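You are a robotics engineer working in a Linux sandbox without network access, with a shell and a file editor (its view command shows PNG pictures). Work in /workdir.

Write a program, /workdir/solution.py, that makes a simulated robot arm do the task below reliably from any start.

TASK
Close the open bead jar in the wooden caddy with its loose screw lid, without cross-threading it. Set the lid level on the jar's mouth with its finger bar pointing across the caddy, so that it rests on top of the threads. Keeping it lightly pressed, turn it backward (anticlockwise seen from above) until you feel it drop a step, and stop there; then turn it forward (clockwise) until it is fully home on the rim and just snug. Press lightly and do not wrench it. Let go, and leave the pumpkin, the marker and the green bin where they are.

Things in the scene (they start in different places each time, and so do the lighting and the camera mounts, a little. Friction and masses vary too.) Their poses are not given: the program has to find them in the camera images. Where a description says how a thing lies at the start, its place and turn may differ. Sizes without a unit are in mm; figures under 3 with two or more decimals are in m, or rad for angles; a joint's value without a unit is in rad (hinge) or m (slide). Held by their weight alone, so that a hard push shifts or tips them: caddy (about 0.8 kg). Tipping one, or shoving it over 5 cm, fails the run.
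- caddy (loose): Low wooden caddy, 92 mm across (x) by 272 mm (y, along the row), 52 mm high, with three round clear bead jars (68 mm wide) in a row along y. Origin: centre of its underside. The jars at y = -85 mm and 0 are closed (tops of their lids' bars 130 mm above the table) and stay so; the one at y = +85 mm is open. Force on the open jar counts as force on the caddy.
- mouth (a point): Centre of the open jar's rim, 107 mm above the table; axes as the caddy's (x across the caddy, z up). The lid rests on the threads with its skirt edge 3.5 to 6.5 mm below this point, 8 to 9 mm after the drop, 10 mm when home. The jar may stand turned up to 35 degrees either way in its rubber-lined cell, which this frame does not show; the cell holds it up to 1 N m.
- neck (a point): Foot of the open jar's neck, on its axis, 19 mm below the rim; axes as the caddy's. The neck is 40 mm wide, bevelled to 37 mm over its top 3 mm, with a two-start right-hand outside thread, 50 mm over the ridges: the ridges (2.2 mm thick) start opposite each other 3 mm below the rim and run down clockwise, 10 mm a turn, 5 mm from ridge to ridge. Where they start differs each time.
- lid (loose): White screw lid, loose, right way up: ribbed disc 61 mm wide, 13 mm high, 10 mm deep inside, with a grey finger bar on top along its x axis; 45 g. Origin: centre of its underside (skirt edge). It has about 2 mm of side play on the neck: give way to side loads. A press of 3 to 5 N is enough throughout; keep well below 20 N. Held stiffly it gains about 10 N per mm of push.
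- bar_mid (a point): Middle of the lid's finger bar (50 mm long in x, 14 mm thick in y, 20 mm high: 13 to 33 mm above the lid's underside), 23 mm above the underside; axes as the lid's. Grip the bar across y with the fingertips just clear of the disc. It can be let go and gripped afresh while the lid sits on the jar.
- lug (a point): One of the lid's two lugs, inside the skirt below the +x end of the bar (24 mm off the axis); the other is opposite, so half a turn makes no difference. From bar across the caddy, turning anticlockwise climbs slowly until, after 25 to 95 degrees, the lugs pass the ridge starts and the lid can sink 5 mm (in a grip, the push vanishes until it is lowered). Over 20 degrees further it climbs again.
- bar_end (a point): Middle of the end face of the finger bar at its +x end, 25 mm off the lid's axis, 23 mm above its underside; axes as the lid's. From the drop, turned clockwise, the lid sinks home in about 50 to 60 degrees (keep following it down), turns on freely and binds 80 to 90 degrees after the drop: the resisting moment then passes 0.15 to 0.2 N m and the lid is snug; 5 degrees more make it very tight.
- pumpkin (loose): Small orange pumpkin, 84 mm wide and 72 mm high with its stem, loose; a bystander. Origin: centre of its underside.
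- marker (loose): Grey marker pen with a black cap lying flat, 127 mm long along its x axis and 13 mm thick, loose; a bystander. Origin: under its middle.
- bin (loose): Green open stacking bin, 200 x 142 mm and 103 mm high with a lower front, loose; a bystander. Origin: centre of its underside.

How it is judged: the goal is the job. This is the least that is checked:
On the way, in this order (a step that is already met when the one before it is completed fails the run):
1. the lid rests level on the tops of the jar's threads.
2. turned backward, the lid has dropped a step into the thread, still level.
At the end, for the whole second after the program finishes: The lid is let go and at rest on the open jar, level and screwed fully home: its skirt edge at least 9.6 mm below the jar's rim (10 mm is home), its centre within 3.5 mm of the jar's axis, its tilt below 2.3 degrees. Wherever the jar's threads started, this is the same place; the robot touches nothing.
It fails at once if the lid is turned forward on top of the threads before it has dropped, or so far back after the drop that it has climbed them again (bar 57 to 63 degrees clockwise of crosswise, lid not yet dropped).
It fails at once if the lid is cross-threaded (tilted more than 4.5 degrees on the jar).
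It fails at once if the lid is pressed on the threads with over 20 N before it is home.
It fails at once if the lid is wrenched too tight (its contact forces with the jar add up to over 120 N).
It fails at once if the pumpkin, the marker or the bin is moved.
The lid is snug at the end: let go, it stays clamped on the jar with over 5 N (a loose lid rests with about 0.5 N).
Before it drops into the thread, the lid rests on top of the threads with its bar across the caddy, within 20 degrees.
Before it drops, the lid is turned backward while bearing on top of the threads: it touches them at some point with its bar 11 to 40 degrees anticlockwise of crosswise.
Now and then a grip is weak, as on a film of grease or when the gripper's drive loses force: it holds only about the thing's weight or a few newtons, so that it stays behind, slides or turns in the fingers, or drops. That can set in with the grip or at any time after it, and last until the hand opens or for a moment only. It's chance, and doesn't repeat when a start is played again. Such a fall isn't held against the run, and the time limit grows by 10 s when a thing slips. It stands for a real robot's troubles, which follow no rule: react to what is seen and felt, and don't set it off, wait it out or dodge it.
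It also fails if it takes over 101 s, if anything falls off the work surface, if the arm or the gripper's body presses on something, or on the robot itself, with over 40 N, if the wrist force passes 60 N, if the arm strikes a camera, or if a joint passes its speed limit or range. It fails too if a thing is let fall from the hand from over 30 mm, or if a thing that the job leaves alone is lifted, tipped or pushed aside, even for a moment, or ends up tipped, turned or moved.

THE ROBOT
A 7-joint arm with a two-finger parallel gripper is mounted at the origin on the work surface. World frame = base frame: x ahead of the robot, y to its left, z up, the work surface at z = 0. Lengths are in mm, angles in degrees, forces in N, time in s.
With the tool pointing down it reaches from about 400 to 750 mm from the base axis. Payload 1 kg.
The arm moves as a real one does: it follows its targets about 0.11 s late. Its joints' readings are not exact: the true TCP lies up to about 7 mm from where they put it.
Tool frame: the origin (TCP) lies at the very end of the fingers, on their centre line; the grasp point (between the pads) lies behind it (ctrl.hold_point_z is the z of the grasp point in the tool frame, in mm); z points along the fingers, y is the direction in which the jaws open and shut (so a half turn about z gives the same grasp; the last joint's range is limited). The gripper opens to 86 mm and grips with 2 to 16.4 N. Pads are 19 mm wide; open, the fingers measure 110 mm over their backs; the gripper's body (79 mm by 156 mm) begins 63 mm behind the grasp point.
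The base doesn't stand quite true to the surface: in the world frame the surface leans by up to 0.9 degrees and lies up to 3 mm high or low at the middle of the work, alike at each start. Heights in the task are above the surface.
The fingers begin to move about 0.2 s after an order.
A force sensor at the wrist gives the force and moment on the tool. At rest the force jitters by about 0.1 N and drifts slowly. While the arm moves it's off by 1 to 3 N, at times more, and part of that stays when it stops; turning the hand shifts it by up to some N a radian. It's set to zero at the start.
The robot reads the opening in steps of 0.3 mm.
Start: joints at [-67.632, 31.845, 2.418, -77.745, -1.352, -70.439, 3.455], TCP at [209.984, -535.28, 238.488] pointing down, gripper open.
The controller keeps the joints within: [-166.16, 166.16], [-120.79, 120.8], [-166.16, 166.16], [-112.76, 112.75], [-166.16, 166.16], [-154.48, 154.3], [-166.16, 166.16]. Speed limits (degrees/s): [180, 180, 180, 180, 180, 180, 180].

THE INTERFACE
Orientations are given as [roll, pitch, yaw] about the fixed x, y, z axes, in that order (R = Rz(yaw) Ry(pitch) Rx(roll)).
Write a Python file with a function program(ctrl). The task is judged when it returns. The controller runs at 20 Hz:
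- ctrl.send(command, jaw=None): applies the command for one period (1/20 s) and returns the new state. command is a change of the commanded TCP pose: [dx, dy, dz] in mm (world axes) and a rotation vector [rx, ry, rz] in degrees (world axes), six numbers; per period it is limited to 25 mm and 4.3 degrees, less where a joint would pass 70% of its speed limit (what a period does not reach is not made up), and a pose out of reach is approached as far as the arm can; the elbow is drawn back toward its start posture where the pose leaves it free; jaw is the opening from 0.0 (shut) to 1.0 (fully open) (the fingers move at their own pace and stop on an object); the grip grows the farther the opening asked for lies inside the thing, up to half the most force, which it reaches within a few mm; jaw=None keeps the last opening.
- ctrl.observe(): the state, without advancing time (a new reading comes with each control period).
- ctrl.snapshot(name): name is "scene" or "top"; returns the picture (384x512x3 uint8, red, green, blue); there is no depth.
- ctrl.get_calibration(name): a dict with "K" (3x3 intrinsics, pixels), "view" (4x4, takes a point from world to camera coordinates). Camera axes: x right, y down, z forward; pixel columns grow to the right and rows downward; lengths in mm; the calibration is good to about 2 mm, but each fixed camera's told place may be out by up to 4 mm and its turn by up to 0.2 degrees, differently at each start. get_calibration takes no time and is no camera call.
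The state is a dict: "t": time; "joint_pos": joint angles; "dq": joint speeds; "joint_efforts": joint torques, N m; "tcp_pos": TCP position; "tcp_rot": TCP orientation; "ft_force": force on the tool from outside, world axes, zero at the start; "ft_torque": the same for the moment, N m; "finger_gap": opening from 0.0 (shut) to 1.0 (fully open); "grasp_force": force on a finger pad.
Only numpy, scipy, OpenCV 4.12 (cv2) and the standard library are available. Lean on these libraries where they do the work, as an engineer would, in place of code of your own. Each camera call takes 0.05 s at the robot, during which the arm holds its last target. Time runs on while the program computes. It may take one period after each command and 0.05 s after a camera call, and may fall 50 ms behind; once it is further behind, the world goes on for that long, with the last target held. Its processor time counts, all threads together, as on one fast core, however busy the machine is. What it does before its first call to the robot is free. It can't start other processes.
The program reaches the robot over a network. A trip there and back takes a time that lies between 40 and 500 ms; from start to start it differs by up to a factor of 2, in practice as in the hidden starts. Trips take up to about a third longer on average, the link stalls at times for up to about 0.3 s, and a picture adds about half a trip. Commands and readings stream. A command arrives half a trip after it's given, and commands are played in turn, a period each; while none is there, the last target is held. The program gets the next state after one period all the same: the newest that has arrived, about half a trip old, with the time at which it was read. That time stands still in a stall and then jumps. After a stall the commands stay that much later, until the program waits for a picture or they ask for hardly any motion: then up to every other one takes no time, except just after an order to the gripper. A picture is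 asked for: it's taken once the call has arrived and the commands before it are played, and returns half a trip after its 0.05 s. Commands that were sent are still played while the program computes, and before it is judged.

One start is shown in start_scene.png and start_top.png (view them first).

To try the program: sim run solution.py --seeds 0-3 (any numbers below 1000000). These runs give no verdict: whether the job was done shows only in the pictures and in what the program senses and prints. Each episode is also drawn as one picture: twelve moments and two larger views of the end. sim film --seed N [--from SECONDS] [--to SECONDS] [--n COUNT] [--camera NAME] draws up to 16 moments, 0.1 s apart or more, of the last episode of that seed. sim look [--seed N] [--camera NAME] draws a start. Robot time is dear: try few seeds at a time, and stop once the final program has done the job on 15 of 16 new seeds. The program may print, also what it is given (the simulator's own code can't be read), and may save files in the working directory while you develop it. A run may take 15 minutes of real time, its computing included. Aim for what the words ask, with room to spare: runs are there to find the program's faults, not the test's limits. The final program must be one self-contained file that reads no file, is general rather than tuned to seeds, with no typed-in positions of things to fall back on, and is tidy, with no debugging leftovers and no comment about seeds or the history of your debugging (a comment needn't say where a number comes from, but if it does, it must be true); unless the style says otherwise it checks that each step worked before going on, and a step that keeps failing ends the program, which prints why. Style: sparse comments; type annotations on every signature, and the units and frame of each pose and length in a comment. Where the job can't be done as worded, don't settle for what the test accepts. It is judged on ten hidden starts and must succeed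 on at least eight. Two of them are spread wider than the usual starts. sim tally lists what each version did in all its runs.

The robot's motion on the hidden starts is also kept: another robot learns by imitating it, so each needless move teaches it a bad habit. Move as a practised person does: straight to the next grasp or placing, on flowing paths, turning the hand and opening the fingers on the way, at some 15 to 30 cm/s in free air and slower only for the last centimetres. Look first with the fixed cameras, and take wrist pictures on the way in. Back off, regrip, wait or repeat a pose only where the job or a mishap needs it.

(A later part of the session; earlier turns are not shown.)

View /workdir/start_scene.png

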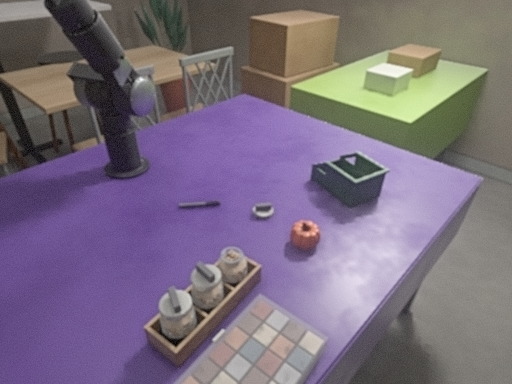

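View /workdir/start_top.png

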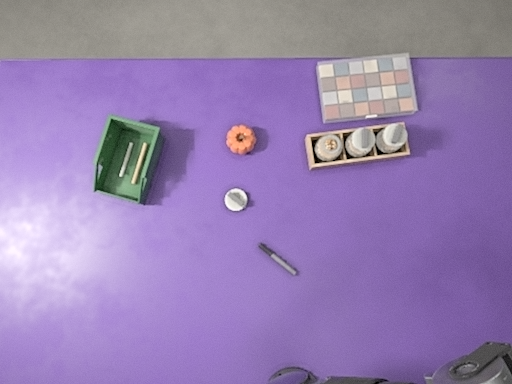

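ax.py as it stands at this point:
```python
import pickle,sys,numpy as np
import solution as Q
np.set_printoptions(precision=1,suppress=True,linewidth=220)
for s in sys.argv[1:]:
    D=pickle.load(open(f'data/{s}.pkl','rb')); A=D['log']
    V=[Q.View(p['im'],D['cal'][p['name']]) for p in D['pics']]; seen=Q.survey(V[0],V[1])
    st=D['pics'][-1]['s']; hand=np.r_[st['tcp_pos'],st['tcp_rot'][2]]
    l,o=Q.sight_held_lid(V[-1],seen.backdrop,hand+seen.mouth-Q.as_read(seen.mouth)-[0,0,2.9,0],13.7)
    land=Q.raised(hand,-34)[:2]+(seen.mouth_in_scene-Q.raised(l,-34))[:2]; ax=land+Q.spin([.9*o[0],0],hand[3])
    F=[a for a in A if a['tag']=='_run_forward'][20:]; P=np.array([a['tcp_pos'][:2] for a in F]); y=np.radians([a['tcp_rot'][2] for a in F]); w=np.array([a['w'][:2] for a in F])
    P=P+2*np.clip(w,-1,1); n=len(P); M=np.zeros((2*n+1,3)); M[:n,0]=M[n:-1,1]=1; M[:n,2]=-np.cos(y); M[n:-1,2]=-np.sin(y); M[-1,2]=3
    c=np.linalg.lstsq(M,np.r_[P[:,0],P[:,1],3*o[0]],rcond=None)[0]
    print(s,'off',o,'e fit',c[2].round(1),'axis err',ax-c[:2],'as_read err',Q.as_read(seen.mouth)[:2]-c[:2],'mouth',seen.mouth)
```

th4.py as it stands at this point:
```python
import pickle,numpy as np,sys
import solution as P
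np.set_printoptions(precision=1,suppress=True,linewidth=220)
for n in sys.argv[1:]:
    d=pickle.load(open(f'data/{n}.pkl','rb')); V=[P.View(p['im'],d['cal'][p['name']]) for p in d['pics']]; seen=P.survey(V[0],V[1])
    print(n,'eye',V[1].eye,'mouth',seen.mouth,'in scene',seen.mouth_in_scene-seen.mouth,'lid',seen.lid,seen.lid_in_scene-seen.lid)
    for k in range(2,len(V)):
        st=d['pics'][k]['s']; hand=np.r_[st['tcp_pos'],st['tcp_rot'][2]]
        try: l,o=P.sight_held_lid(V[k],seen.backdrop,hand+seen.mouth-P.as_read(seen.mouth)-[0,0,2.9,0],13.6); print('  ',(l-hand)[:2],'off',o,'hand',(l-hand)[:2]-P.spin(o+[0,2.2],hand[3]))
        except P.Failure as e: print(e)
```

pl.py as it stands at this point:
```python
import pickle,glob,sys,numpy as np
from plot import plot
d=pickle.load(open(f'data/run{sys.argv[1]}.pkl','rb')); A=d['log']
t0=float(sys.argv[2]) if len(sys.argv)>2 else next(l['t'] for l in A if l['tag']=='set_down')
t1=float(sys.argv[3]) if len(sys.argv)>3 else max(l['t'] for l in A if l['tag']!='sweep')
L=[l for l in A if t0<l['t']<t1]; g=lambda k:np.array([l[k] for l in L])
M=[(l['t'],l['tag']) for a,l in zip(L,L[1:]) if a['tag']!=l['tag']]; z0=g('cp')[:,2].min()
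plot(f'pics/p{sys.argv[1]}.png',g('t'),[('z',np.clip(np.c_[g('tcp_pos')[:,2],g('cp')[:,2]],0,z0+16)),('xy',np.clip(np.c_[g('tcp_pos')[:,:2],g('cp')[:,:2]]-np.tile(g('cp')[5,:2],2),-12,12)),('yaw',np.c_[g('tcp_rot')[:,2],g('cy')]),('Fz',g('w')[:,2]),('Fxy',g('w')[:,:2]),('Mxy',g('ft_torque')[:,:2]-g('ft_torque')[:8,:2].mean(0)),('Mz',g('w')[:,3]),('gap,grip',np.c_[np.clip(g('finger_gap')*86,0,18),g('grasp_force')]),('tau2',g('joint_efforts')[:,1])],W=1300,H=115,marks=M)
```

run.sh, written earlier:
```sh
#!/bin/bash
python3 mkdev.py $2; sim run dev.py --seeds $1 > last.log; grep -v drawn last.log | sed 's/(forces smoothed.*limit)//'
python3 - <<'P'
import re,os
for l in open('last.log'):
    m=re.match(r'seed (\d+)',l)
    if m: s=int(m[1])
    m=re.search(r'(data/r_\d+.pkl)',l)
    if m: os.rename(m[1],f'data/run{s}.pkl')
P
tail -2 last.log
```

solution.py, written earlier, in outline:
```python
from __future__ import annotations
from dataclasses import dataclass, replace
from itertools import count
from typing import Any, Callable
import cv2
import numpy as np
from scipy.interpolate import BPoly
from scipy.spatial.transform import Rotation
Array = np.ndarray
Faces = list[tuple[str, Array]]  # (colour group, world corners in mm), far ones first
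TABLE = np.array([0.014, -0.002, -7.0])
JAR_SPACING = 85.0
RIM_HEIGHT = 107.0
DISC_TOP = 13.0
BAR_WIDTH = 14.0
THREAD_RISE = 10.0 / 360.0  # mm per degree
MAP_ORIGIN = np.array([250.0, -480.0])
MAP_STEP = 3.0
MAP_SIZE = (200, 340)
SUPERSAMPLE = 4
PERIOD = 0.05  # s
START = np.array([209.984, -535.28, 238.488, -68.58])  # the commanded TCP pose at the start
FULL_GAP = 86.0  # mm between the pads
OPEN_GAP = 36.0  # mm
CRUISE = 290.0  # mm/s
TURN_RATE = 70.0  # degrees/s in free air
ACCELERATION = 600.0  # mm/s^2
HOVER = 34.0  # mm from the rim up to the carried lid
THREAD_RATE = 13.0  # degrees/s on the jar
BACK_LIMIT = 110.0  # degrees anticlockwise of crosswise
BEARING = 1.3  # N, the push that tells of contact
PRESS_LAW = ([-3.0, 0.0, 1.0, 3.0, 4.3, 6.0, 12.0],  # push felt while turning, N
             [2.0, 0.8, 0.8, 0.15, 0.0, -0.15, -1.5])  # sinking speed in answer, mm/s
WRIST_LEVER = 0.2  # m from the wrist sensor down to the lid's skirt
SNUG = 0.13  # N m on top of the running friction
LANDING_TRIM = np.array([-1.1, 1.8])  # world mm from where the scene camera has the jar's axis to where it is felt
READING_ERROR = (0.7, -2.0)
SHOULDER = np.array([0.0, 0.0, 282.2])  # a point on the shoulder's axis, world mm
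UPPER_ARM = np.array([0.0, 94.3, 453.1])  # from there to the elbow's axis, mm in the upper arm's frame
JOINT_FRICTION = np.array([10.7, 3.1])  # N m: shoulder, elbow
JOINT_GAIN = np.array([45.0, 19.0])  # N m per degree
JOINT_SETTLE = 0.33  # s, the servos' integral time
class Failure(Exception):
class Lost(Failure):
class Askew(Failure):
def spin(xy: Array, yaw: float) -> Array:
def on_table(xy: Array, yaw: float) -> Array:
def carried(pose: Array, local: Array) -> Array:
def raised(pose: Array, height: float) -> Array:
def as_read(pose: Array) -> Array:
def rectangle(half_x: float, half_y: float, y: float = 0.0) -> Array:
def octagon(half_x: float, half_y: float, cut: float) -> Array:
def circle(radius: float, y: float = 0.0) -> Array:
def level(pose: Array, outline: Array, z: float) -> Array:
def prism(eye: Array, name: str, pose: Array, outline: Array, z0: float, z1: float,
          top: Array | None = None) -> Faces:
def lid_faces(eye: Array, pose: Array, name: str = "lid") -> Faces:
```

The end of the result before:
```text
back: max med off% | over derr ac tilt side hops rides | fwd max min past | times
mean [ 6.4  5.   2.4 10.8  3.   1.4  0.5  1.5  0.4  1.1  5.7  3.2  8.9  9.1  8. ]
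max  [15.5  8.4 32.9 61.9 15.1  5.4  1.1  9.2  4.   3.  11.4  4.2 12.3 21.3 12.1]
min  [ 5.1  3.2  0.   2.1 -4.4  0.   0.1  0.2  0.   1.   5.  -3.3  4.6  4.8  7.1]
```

```bash
cd /workdir && export OMP_NUM_THREADS=1; python3 tg.py 200 v | tr -d '[]' | awk '$2=="drop" && ($9>24 || $13>6)' | tee /tmp/bad; python3 tg.py d $(sort -k9 -n -r /tmp/bad | head -4 | cut -d' ' -f1)
```

View /workdir/pics/p.png

```text
19 drop 82 lag 2  5.8  5.   2.3 26.4 11.3  5.4  0.9  7.6  3.   1.   6.6  1.7 10.2 18.   9.3
74 drop 27 lag 4  6.4  3.2  0.  27.6 10.5  3.5  0.7  2.1  3.   1.   6.6  2.1  9.7 14.2  9.3
142 drop 43 lag 2  6.4  4.3  1.4 29.3 14.3  4.6  0.6  3.5  3.   1.   5.1  1.5  5.9 15.   9.2
166 drop 57 lag 4  6.4  5.1  1.1 31.1 14.1  5.3  0.7  4.9  3.   1.  11.4  1.2 10.  16.8  9.6
169 drop 82 lag 3  5.3  5.   0.  28.3 15.1  4.9  0.6  4.3  3.   1.   8.2  0.7  8.2 18.   9.3
176 drop 84 lag 4  5.9  5.2  2.3 25.8  0.8  3.   0.7  1.1  1.   2.   7.1  0.8 11.3 14.6  9.3
186 drop 45 lag 3  5.6  4.9  1.4 26.7 12.3  3.4  0.7  3.7  3.   1.  10.2  0.   9.2 15.1  9.2
194 drop 48 lag 3  6.9  5.   0.  61.9  7.1  2.8  1.1  9.2  4.   2.  10.1  0.2 11.7 21.3 12.1
194 drop 48 lag 3 [ 6.9  5.   0.  61.9  7.1  2.8  1.1  9.2  4.   2.  10.1  0.2 11.7 21.3 12.1]
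166 drop 57 lag 4 [ 6.4  5.1  1.1 31.1 14.1  5.3  0.7  4.9  3.   1.  11.4  1.2 10.  16.8  9.6]
142 drop 43 lag 2 [ 6.4  4.3  1.4 29.3 14.3  4.6  0.6  3.5  3.   1.   5.1  1.5  5.9 15.   9.2]
169 drop 82 lag 3 [ 5.3  5.   0.  28.3 15.1  4.9  0.6  4.3  3.   1.   8.2  0.7  8.2 18.   9.3]
```

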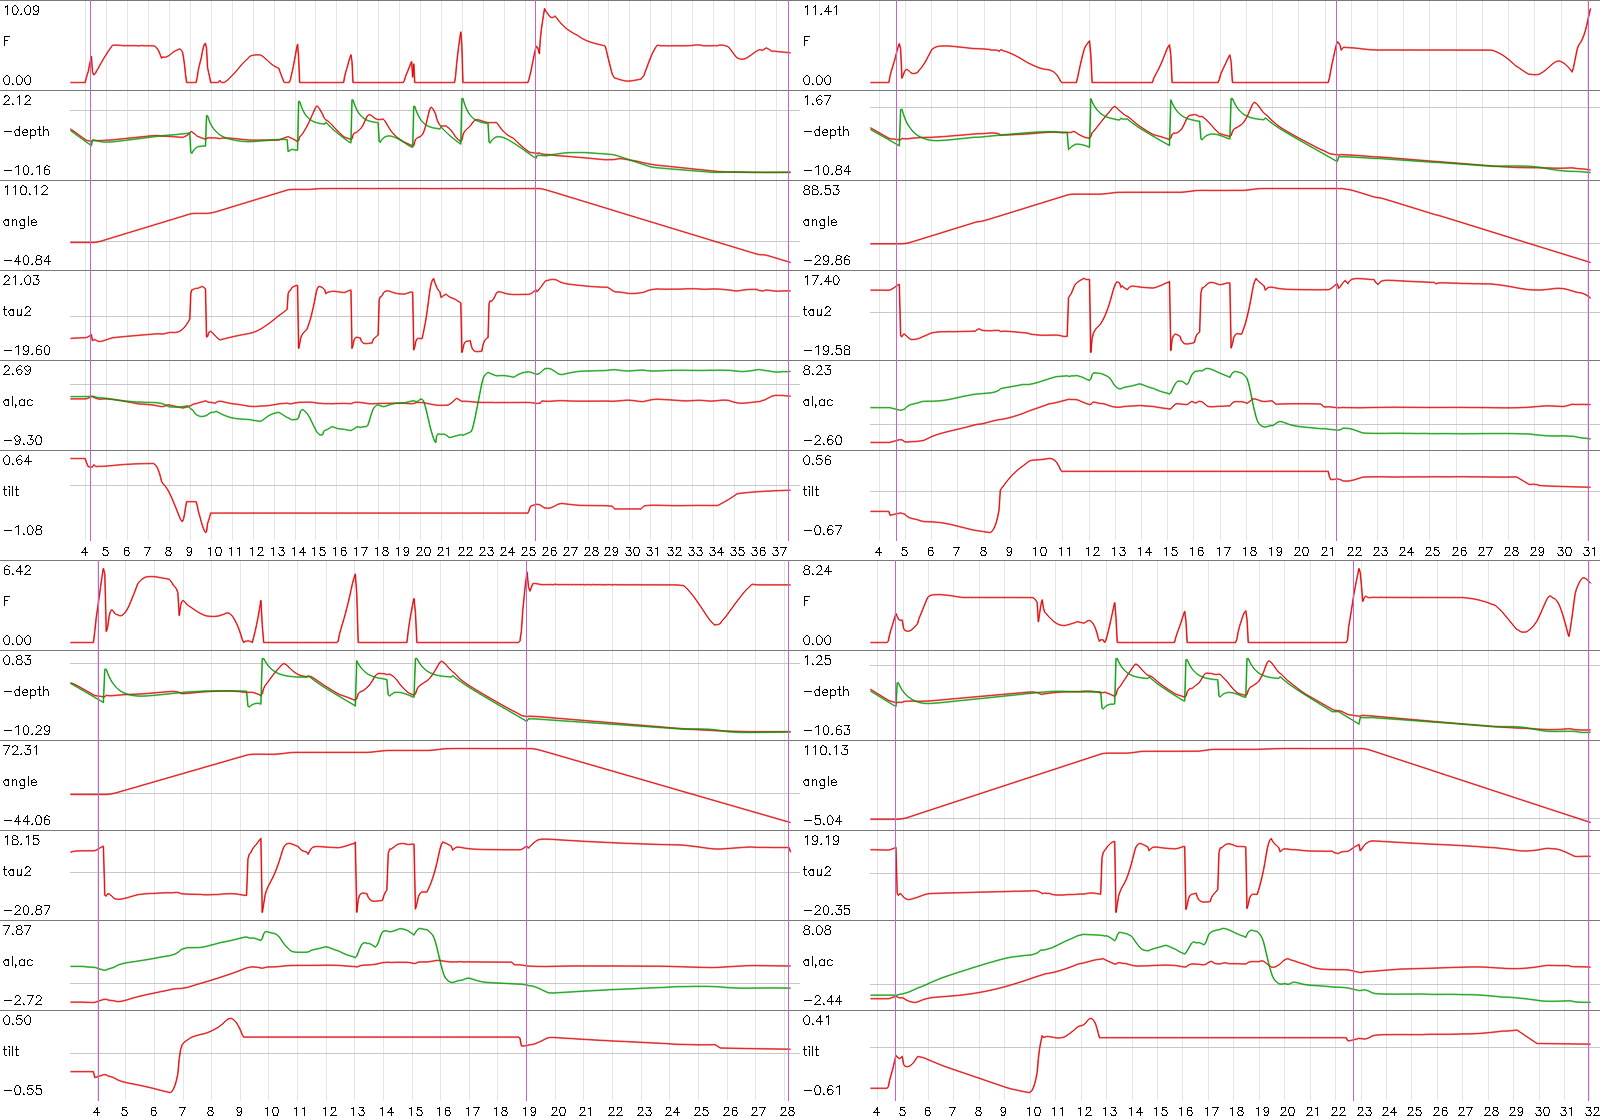

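```bash
cd /workdir && awk 'length>120{print FILENAME": "FNR}' solution.py; python3 - <<'P'
import ast
t=ast.parse(open('solution.py').read())
for n in ast.walk(t):
    if isinstance(n,ast.FunctionDef) and (n.returns is None or any(a.annotation is None and a.arg!='self' for a in n.args.args+n.args.kwonlyargs)): print('unannotated',n.name)
P
sim run solution.py --seeds 200-203 | sed 's/(forces smoothed.*limit)//'
```

```text
seed 200: ran (83.66 s, 0.93 s of it while the program computed)
  peaks : {'wrist_N': 6.5, 'joint_speed': 0.4}
  printed:
    The lid hangs on a ridge: feeling for the thread's middle.
    The lid hangs on a ridge: feeling for the thread's middle.
    Putting the lid back: the lid did not drop into the thread.
    The lid dropped 4.7 mm after 68 degrees.
    The lid is snug 83 degrees on, 11.1 mm below the rim.
seed 201: ran (33.49 s, 0.81 s of it while the program computed)
  peaks : {'wrist_N': 5.68, 'joint_speed': 0.46}
  printed:
    The lid dropped 4.9 mm after 80 degrees.
    The lid is snug 87 degrees on, 10.2 mm below the rim.
seed 202: ran (32.97 s, 0.9 s of it while the program computed)
  peaks : {'wrist_N': 6.07, 'joint_speed': 0.52}
  printed:
    The lid hangs on a ridge: feeling for the thread's middle.
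    The lid dropped 4.9 mm after 58 degrees.
    The lid is snug 89 degrees on, 9.7 mm below the rim.
seed 203: ran (34.99 s, 0.8 s of it while the program computed)
  peaks : {'wrist_N': 6.58, 'joint_speed': 0.21}
  printed:
    The lid hangs on a ridge: feeling for the thread's middle.
    The lid dropped 4.9 mm after 52 degrees.
    The lid is snug 84 degrees on, 10.0 mm below the rim.
seed 200 drawn, picture: /workdir/pics/film_62_200.png
seed 201 drawn, picture: /workdir/pics/film_62_201.png
seed 202 drawn, picture: /workdir/pics/film_62_202.png
seed 203 drawn, picture: /workdir/pics/film_62_203.png
4 run
```

```bash
cd /workdir && export OMP_NUM_THREADS=1; ./run.sh 200,202,203; python3 ax.py run200 run202 run203; python3 th4.py run200; python3 pl.py 200 10 50; python3 pl.py 202;python3 pl.py 203
```

View /workdir/pics/p200.png

View /workdir/pics/p202.png

View /workdir/pics/p203.png

```text
seed 200: ran (48.98 s, 0.81 s of it while the program computed)
  peaks : {'wrist_N': 6.42, 'joint_speed': 0.3}
  printed:
    The lid hangs on a ridge: feeling for the thread's middle.
    The lid dropped 4.4 mm after 57 degrees.
    The lid is snug 72 degrees on, 9.9 mm below the rim.
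    data/r_1799233915718751202.pkl
seed 202: ran (38.16 s, 0.83 s of it while the program computed)
  peaks : {'wrist_N': 5.76, 'joint_speed': 0.52}
  printed:
    Putting the lid back: the grip gave way, so the lid may have slid.
    The lid hangs on a ridge: feeling for the thread's middle.
    The lid dropped 4.9 mm after 57 degrees.
    The lid is snug 89 degrees on, 9.8 mm below the rim.
    data/r_1799233905557916827.pkl
seed 203: ran (31.64 s, 0.78 s of it while the program computed)
  peaks : {'wrist_N': 5.78, 'joint_speed': 0.21}
  printed:
    The lid dropped 4.9 mm after 50 degrees.
    The lid is snug 83 degrees on, 10.0 mm below the rim.
    data/r_1799233901794728732.pkl
3 run
seed 203 drawn, picture: /workdir/pics/film_65_203.png
3 run
run200 off [1.8 0.6] e fit 0.6 axis err [-1.8 -2.3] as_read err [-3.1 -3.4] mouth [506.2 -50.6 107.2 -14.8]
run202 off [-2.8 -1.9] e fit -5.7 axis err [ 2.2 -2.1] as_read err [ 4.1 -3.9] mouth [493.5 -86.6 107.1   8.6]
run203 off [0. 0.] e fit -2.9 axis err [ 2.4 -2.4] as_read err [ 3.3 -0.6] mouth [594.4   0.3 108.3 -12.2]
run200 eye [1076.6 -480.1  711.1] mouth [506.2 -50.6 107.2 -14.8] in scene [ 3.5  1.8  0.  -0. ] lid [577.4  79.    0.9 -33.6] [ 3.5  1.3  0.  -5.4]
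   [2.5 6.7] off [1.8 0.6] hand [0.  4.5]
```

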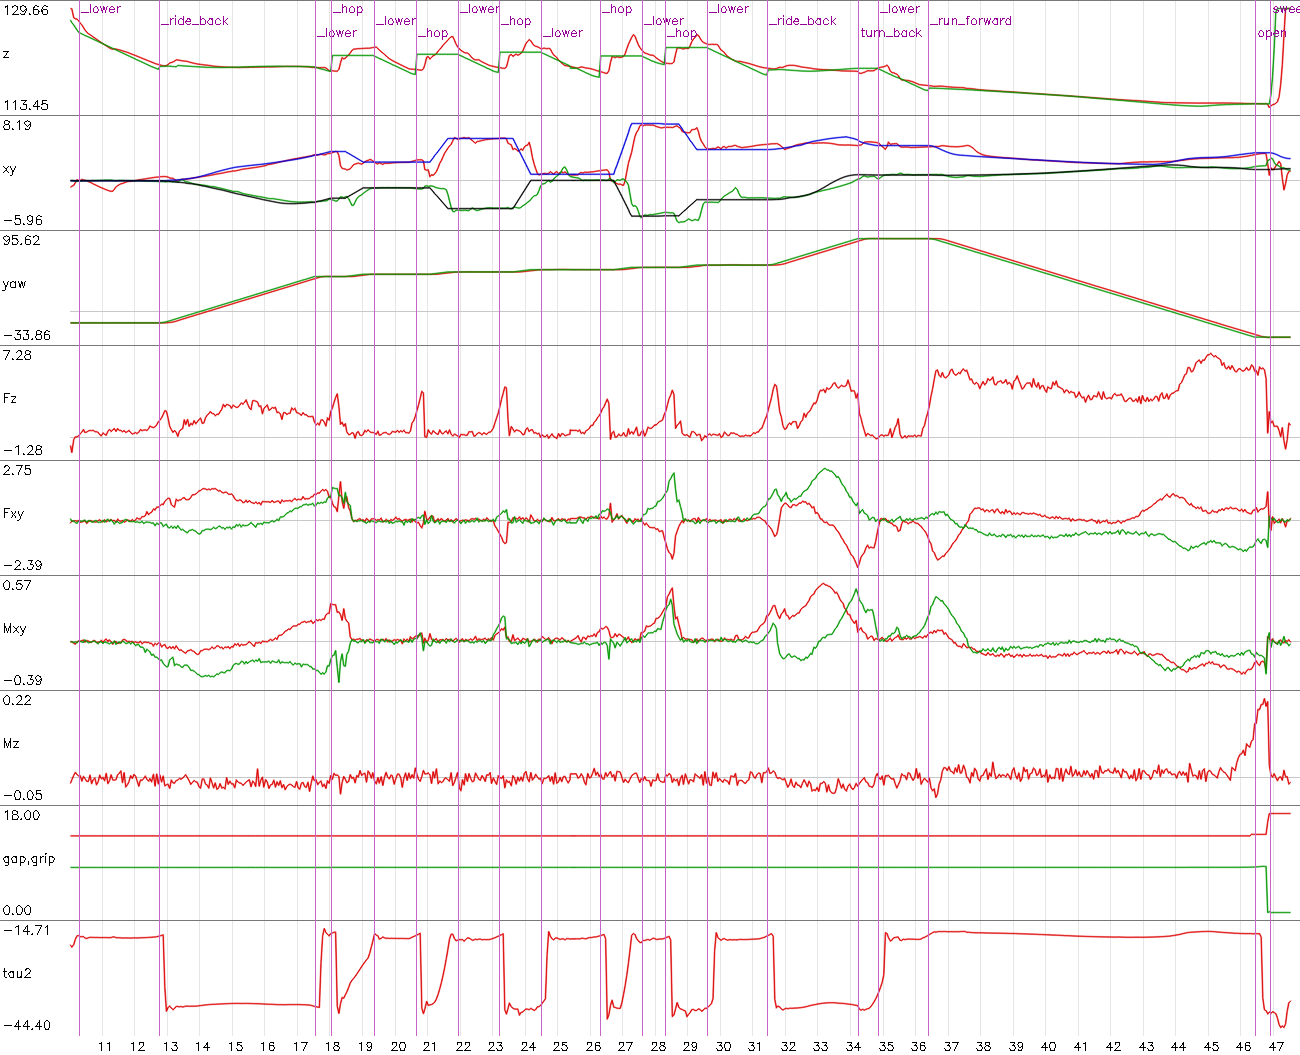

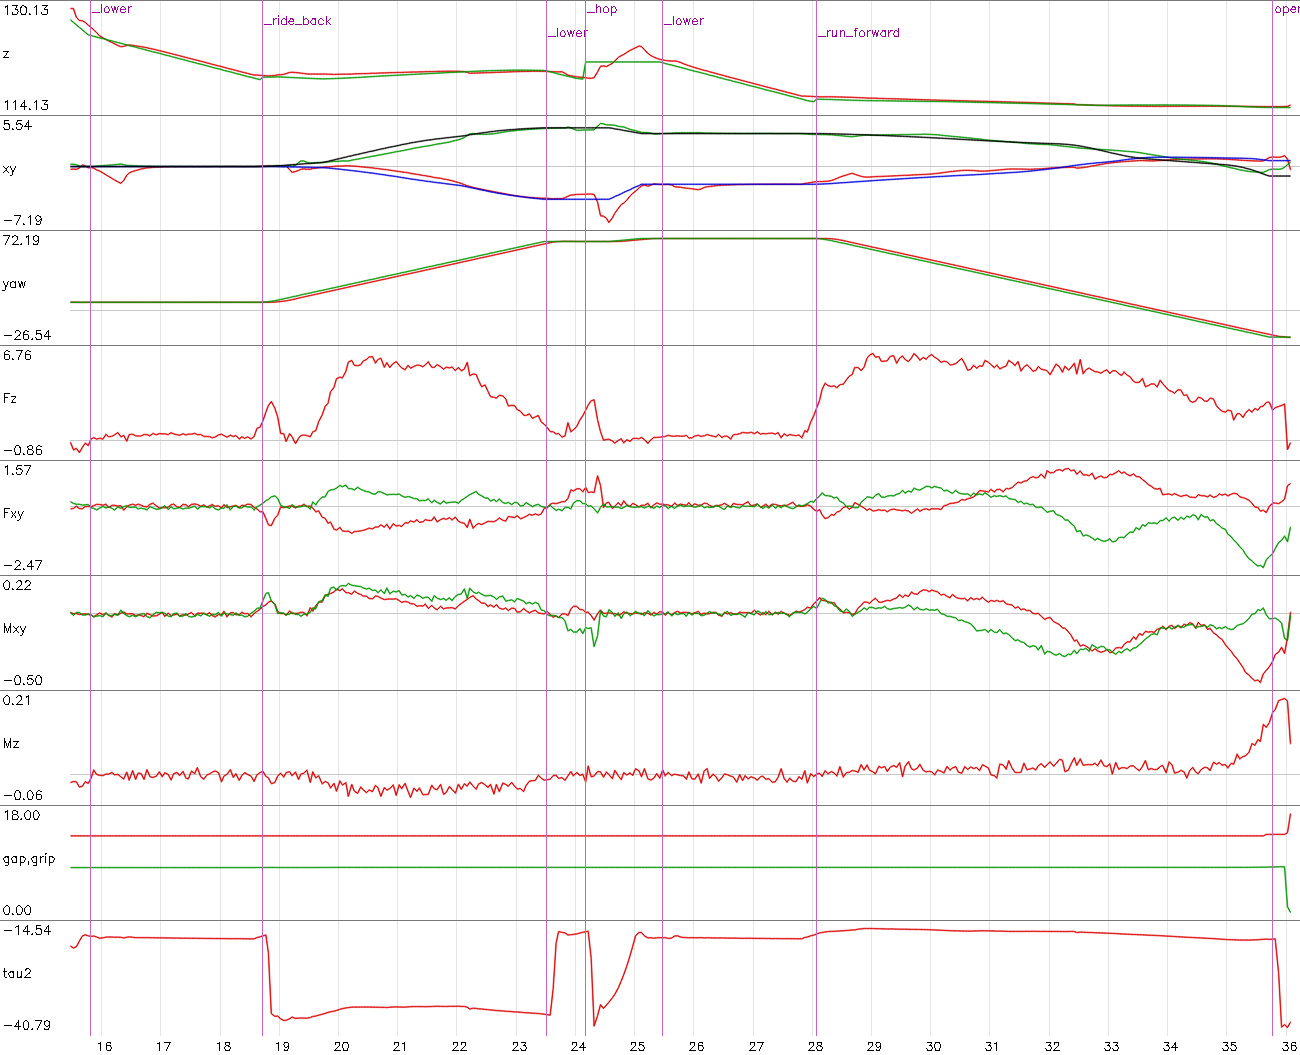

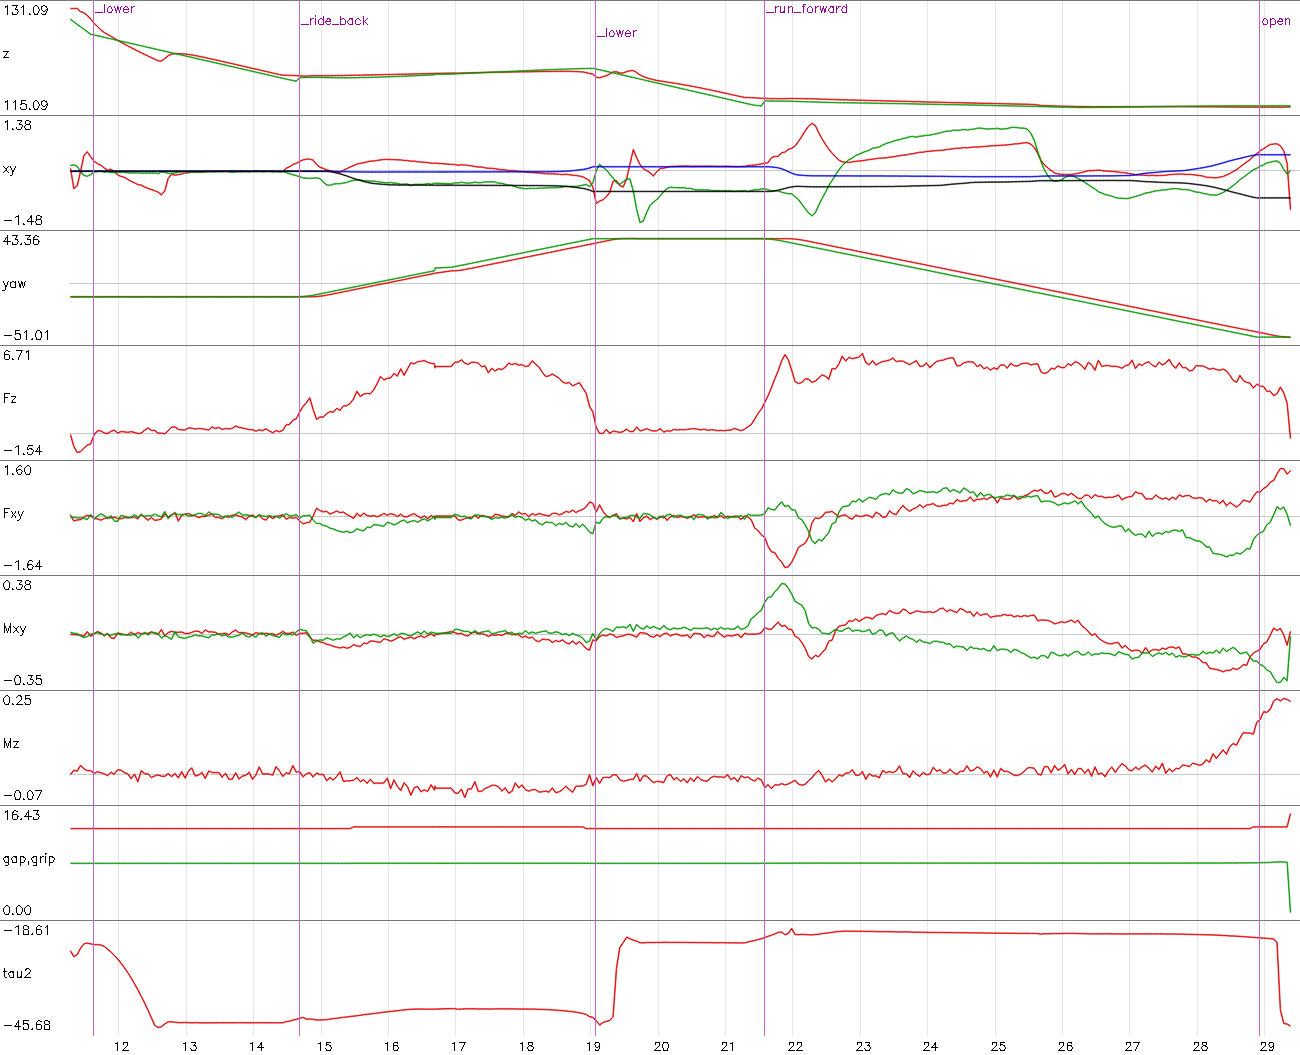

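```bash
cd /workdir && export OMP_NUM_THREADS=1; cat > cp2.py <<'P'
import pickle,sys,numpy as np
import solution as Q
np.set_printoptions(precision=1,suppress=True,linewidth=220)
for s in sys.argv[1:]:
    A=pickle.load(open(f'data/{s}.pkl','rb'))['log']; g=lambda k:np.array([l[k] for l in A]); tag=g('tag'); M=g('ft_torque'); F=g('ft_force'); w=g('w'); P=g('tcp_pos'); yaw=g('cy')
    T=np.c_[-M[:,1],M[:,0]]/.2-F[:,:2]
    fw=np.flatnonzero(tag=='_run_forward'); print(s)
    for i in range(1,len(A)):
        if tag[i-1]=='_lower' and tag[i]!='_lower':
            S=slice(i-16,i+8); X=np.c_[w[S,2],np.ones(24)]; c=np.linalg.lstsq(X,T[S],rcond=None)[0][0]*200; c2=np.linalg.lstsq(X,F[S,:2],rcond=None)[0][0]
            near=fw[np.abs(yaw[fw]-yaw[i])<8]; ref=(P[near,:2]+2*np.clip(w[near,:2],-1,1)).mean(0) if len(near) else P[i,:2]*np.nan
            print(f'  {A[i]["t"]:.1f} {tag[i]:13s} z {P[i,2]:.1f} cop',Q.spin(c,-yaw[i]),'f/fz x10',10*Q.spin(c2,-yaw[i]),'to centre',Q.spin(ref-P[i,:2],-yaw[i]))
P
python3 cp2.py run200 run100 run202 run20 run203
```

```text
run200
  12.8 _ride_back    z 120.4 cop [27.4 21.2] f/fz x10 [ 4.1 -0.7] to centre [3.8 1. ]
  18.1 _hop          z 119.5 cop [25.7 22.4] f/fz x10 [-0.9  1.6] to centre [1.1 2.3]
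  20.7 _hop          z 119.6 cop [8.  9.4] f/fz x10 [-0.2  0.2] to centre [0.8 0.2]
  23.2 _hop          z 120.0 cop [-11.5  17.9] f/fz x10 [-0.1  1.8] to centre [1.1 4.1]
  26.3 _hop          z 119.3 cop [18.7 -6.3] f/fz x10 [1.1 0.8] to centre [ 0.8 -2.2]
  28.3 _hop          z 120.7 cop [ 2.9 -4.8] f/fz x10 [2.  6.9] to centre [1.3 5.3]
  31.5 _ride_back    z 119.9 cop [ 3.7 12.6] f/fz x10 [1.9 2.3] to centre [1.1 2. ]
  36.4 _run_forward  z 117.0 cop [-19.9   6.2] f/fz x10 [2. 3.] to centre [0.8 1.9]
run100
  13.7 _ride_back    z 122.5 cop [-5.5  6.2] f/fz x10 [-1.4  1.1] to centre [nan nan]
  17.1 _hop          z 121.3 cop [-5.9 -3.5] f/fz x10 [4.2 5.1] to centre [-0.7  2.6]
  19.8 _hop          z 121.8 cop [-3.2 11.8] f/fz x10 [-0.5  1.4] to centre [-0.4  4.9]
  23.1 _hop          z 120.6 cop [-21.   -3.4] f/fz x10 [0.7 1.3] to centre [-1.   0.6]
  25.2 _hop          z 122.2 cop [1.6 5.7] f/fz x10 [-0.4  5.6] to centre [-0.5  6.4]
  28.8 _hop          z 120.8 cop [-12.8   9.1] f/fz x10 [-0.4  1. ] to centre [-1.6 -1.4]
  31.6 _ride_back    z 120.9 cop [-10.3   2.2] f/fz x10 [-0.7  1.8] to centre [-1.6  2.9]
  36.6 _ride_back    z 119.1 cop [-11.6  21.3] f/fz x10 [2.5 0.7] to centre [2.4 2.4]
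  38.5 _run_forward  z 117.4 cop [3.6 2.5] f/fz x10 [3.3 2.9] to centre [1.9 1.7]
run202
  18.7 _ride_back    z 119.3 cop [-33.3  16.3] f/fz x10 [-0.5  1.2] to centre [ 2.3 -0.2]
  24.2 _hop          z 118.9 cop [10.5 -8.2] f/fz x10 [ 0.  -1.6] to centre [ 0.5 -1.8]
  28.1 _run_forward  z 115.9 cop [-0.8 -4.6] f/fz x10 [0.7 1.6] to centre [ 0.4 -0. ]
run20
  14.1 _ride_back    z 118.0 cop [-38.2  -4.1] f/fz x10 [0.  1.5] to centre [-5.1  1.5]
  17.5 _ride_back    z 117.7 cop [ 2.8 -7.4] f/fz x10 [-1.4  1.1] to centre [-4.8  2.7]
  24.4 _hop          z 116.9 cop [6.  7.5] f/fz x10 [0.8 1.7] to centre [1.  2.6]
  26.4 _hop          z 118.5 cop [11.  20.2] f/fz x10 [0.6 2. ] to centre [0.7 4.2]
  30.6 _run_forward  z 114.9 cop [ 4.6 -7.2] f/fz x10 [0.3 1.5] to centre [1.  0.6]
  34.7 _run_forward  z 114.8 cop [ 3.6 -4.5] f/fz x10 [1.1 2.5] to centre [1.1 0.8]
run203
  14.7 _ride_back    z 120.2 cop [20.8 11. ] f/fz x10 [-1.1 -1.1] to centre [1.1 1.5]
  21.6 _run_forward  z 116.6 cop [-5.9  4.5] f/fz x10 [-1.3  2.2] to centre [-1.   0.8]
```

```bash
cd /workdir && export OMP_NUM_THREADS=1; cat > cp3.py <<'P'
import pickle,sys,numpy as np
import solution as Q
np.set_printoptions(precision=2,suppress=True,linewidth=220)
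for s in sys.argv[1:]:
    A=pickle.load(open(f'data/{s}.pkl','rb'))['log']; g=lambda k:np.array([l[k] for l in A]); tag=g('tag'); w=g('w'); P=g('tcp_pos'); yaw=g('cy')
    fw=np.flatnonzero(tag=='_run_forward'); print(s)
    for i in range(1,len(A)):
        if tag[i-1]=='_lower' and tag[i]!='_lower':
            r=P[i,:2]/np.linalg.norm(P[i,:2]); a=w[i-3:i].mean(0); b=w[i:i+5].mean(0)
            near=fw[np.abs(yaw[fw]-yaw[i])<8]; ref=(P[near,:2]+2*np.clip(w[near,:2],-1,1)).mean(0) if len(near) else P[i,:2]*np.nan
            print(f'  {A[i]["t"]:.1f} {tag[i]:13s} Fz {a[2]:.1f} {b[2]:.1f} raw',Q.spin(a[:2],-yaw[i]),'corr',Q.spin(a[:2]+.15*a[2]*r,-yaw[i]),'late',Q.spin(b[:2]+.15*b[2]*r,-yaw[i]),'to centre',Q.spin(ref-P[i,:2],-yaw[i]).round(1))
P
python3 cp3.py run200 run100 run202 run20 run203 run102 run103 run8 run14 run21 run22
```

```text
run200
  12.8 _ride_back    Fz 1.1 2.0 raw [0.71 0.03] corr [0.88 0.05] late [1.25 0.14] to centre [3.8 1. ]
  18.1 _hop          Fz 1.8 3.1 raw [ 1.85 -0.09] corr [ 2.02 -0.31] late [2.07 0.16] to centre [1.1 2.3]
  20.7 _hop          Fz 1.5 3.3 raw [0.09 0.05] corr [ 0.22 -0.14] late [ 0.36 -0.14] to centre [0.8 0.2]
  23.2 _hop          Fz 1.7 3.7 raw [-0.1  0.4] corr [0.04 0.18] late [0.08 0.57] to centre [1.1 4.1]
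  26.3 _hop          Fz 1.7 2.7 raw [0.32 0.02] corr [ 0.44 -0.2 ] late [ 0.75 -0.2 ] to centre [ 0.8 -2.2]
  28.3 _hop          Fz 1.7 3.3 raw [0.71 1.17] corr [0.82 0.94] late [1.04 1.92] to centre [1.3 5.3]
  31.5 _ride_back    Fz 1.5 3.5 raw [0.7  0.41] corr [0.79 0.2 ] late [1.17 0.57] to centre [1.1 2. ]
  36.4 _run_forward  Fz 1.6 4.3 raw [0.23 0.6 ] corr [0.18 0.36] late [0.38 0.76] to centre [0.8 1.9]
run100
  13.7 _ride_back    Fz 1.1 1.9 raw [-0.26  0.07] corr [-0.1   0.09] late [-0.17  0.3 ] to centre [nan nan]
  17.1 _hop          Fz 1.4 2.4 raw [0.49 0.76] corr [0.67 0.66] late [1.4  1.51] to centre [-0.7  2.6]
  19.8 _hop          Fz 1.8 3.3 raw [-0.49  0.55] corr [-0.26  0.41] late [-0.12  0.65] to centre [-0.4  4.9]
  23.1 _hop          Fz 1.7 3.2 raw [-0.07  0.2 ] corr [0.15 0.05] late [0.2  0.21] to centre [-1.   0.6]
  25.2 _hop          Fz 1.6 2.9 raw [-0.16  1.28] corr [0.03 1.14] late [0.05 1.91] to centre [-0.5  6.4]
  28.8 _hop          Fz 1.5 2.9 raw [-0.28  0.33] corr [-0.1   0.19] late [-0.06  0.2 ] to centre [-1.6 -1.4]
  31.6 _ride_back    Fz 1.8 3.1 raw [-0.07  0.69] corr [0.13 0.51] late [0.06 0.61] to centre [-1.6  2.9]
  36.6 _ride_back    Fz 1.1 2.7 raw [1.26 0.56] corr [1.24 0.39] late [1.36 0.56] to centre [2.4 2.4]
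  38.5 _run_forward  Fz 1.8 3.1 raw [0.38 0.52] corr [0.32 0.25] late [0.8  0.58] to centre [1.9 1.7]
run202
  18.7 _ride_back    Fz 0.8 2.4 raw [-0.1 -0. ] corr [ 0.02 -0.04] late [-0.13  0.27] to centre [ 2.3 -0.2]
  24.2 _hop          Fz 1.6 2.6 raw [ 0.45 -0.58] corr [ 0.49 -0.81] late [ 0.32 -1.11] to centre [ 0.5 -1.8]
  28.1 _run_forward  Fz 1.4 3.7 raw [0.18 0.05] corr [ 0.21 -0.15] late [ 0.42 -0.12] to centre [ 0.4 -0. ]
run20
  14.1 _ride_back    Fz 0.7 2.8 raw [-0.14  0.06] corr [-0.04  0.03] late [-0.27  0.22] to centre [-5.1  1.5]
  17.5 _ride_back    Fz 1.7 3.3 raw [ 0.07 -0.21] corr [ 0.28 -0.34] late [0.01 0.05] to centre [-4.8  2.7]
  24.4 _hop          Fz 1.4 2.9 raw [0.32 0.98] corr [0.25 0.77] late [0.25 1.08] to centre [1.  2.6]
  26.4 _hop          Fz 1.7 3.2 raw [0.02 0.55] corr [-0.08  0.31] late [0.1  0.55] to centre [0.7 4.2]
  30.6 _run_forward  Fz 1.8 3.5 raw [0.36 0.27] corr [0.24 0.02] late [0.23 0.09] to centre [1.  0.6]
  34.7 _run_forward  Fz 1.0 5.6 raw [0.56 0.33] corr [0.57 0.19] late [0.97 0.38] to centre [1.1 0.8]
run203
  14.7 _ride_back    Fz 1.1 2.4 raw [-0.03  0.06] corr [0.13 0.09] late [0.22 0.05] to centre [1.1 1.5]
  21.6 _run_forward  Fz 1.7 3.9 raw [-0.28  0.36] corr [-0.1   0.19] late [-0.17  0.5 ] to centre [-1.   0.8]
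run102
  14.2 _ride_back    Fz 0.8 3.0 raw [-0.11  0.04] corr [0.01 0.05] late [-0.4   0.24] to centre [1.  1.3]
  23.1 _run_forward  Fz 1.6 4.6 raw [-0.04  0.36] corr [0.01 0.12] late [0.14 0.24] to centre [-0.4  0.5]
run103
  14.3 _ride_back    Fz 1.0 3.1 raw [-0.05  0.04] corr [ 0.06 -0.05] late [0.16 0.1 ] to centre [ 1.  -1.7]
  24.1 _run_forward  Fz 1.3 4.5 raw [0.27 0.06] corr [ 0.14 -0.08] late [ 0.42 -0.  ] to centre [1.4 0.6]
run8
  13.8 _ride_back    Fz 0.9 2.9 raw [-0.23  0.12] corr [-0.1   0.09] late [-0.35  0.17] to centre [-0.2  2.6]
  23.4 _run_forward  Fz 1.5 4.1 raw [0.77 0.32] corr [0.72 0.1 ] late [1.19 0.4 ] to centre [2.4 1.1]
run14
  13.7 _ride_back    Fz 1.0 2.9 raw [-0.11  0.09] corr [ 0.01 -0.01] late [-0.15  0.2 ] to centre [0.5 1.3]
  22.0 _run_forward  Fz 1.2 3.6 raw [0.03 0.08] corr [-0.05 -0.08] late [ 0.15 -0.01] to centre [0.8 0.9]
run21
  22.6 _ride_back    Fz 0.8 2.3 raw [-0.16  0.04] corr [-0.04  0.07] late [-0.27  0.21] to centre [-0.4  1.6]
  30.9 _run_forward  Fz 1.6 3.4 raw [0.85 1.05] corr [0.96 0.83] late [0.92 1.19] to centre [0.9 2.4]
run22
  28.0 _ride_back    Fz 0.8 2.6 raw [-0.16  0.08] corr [-0.04  0.05] late [-0.29  0.12] to centre [0.7 1.5]
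  35.5 _run_forward  Fz 1.5 3.5 raw [0.08 0.17] corr [ 0.12 -0.05] late [ 0.12 -0.05] to centre [-0.2 -0. ]
```

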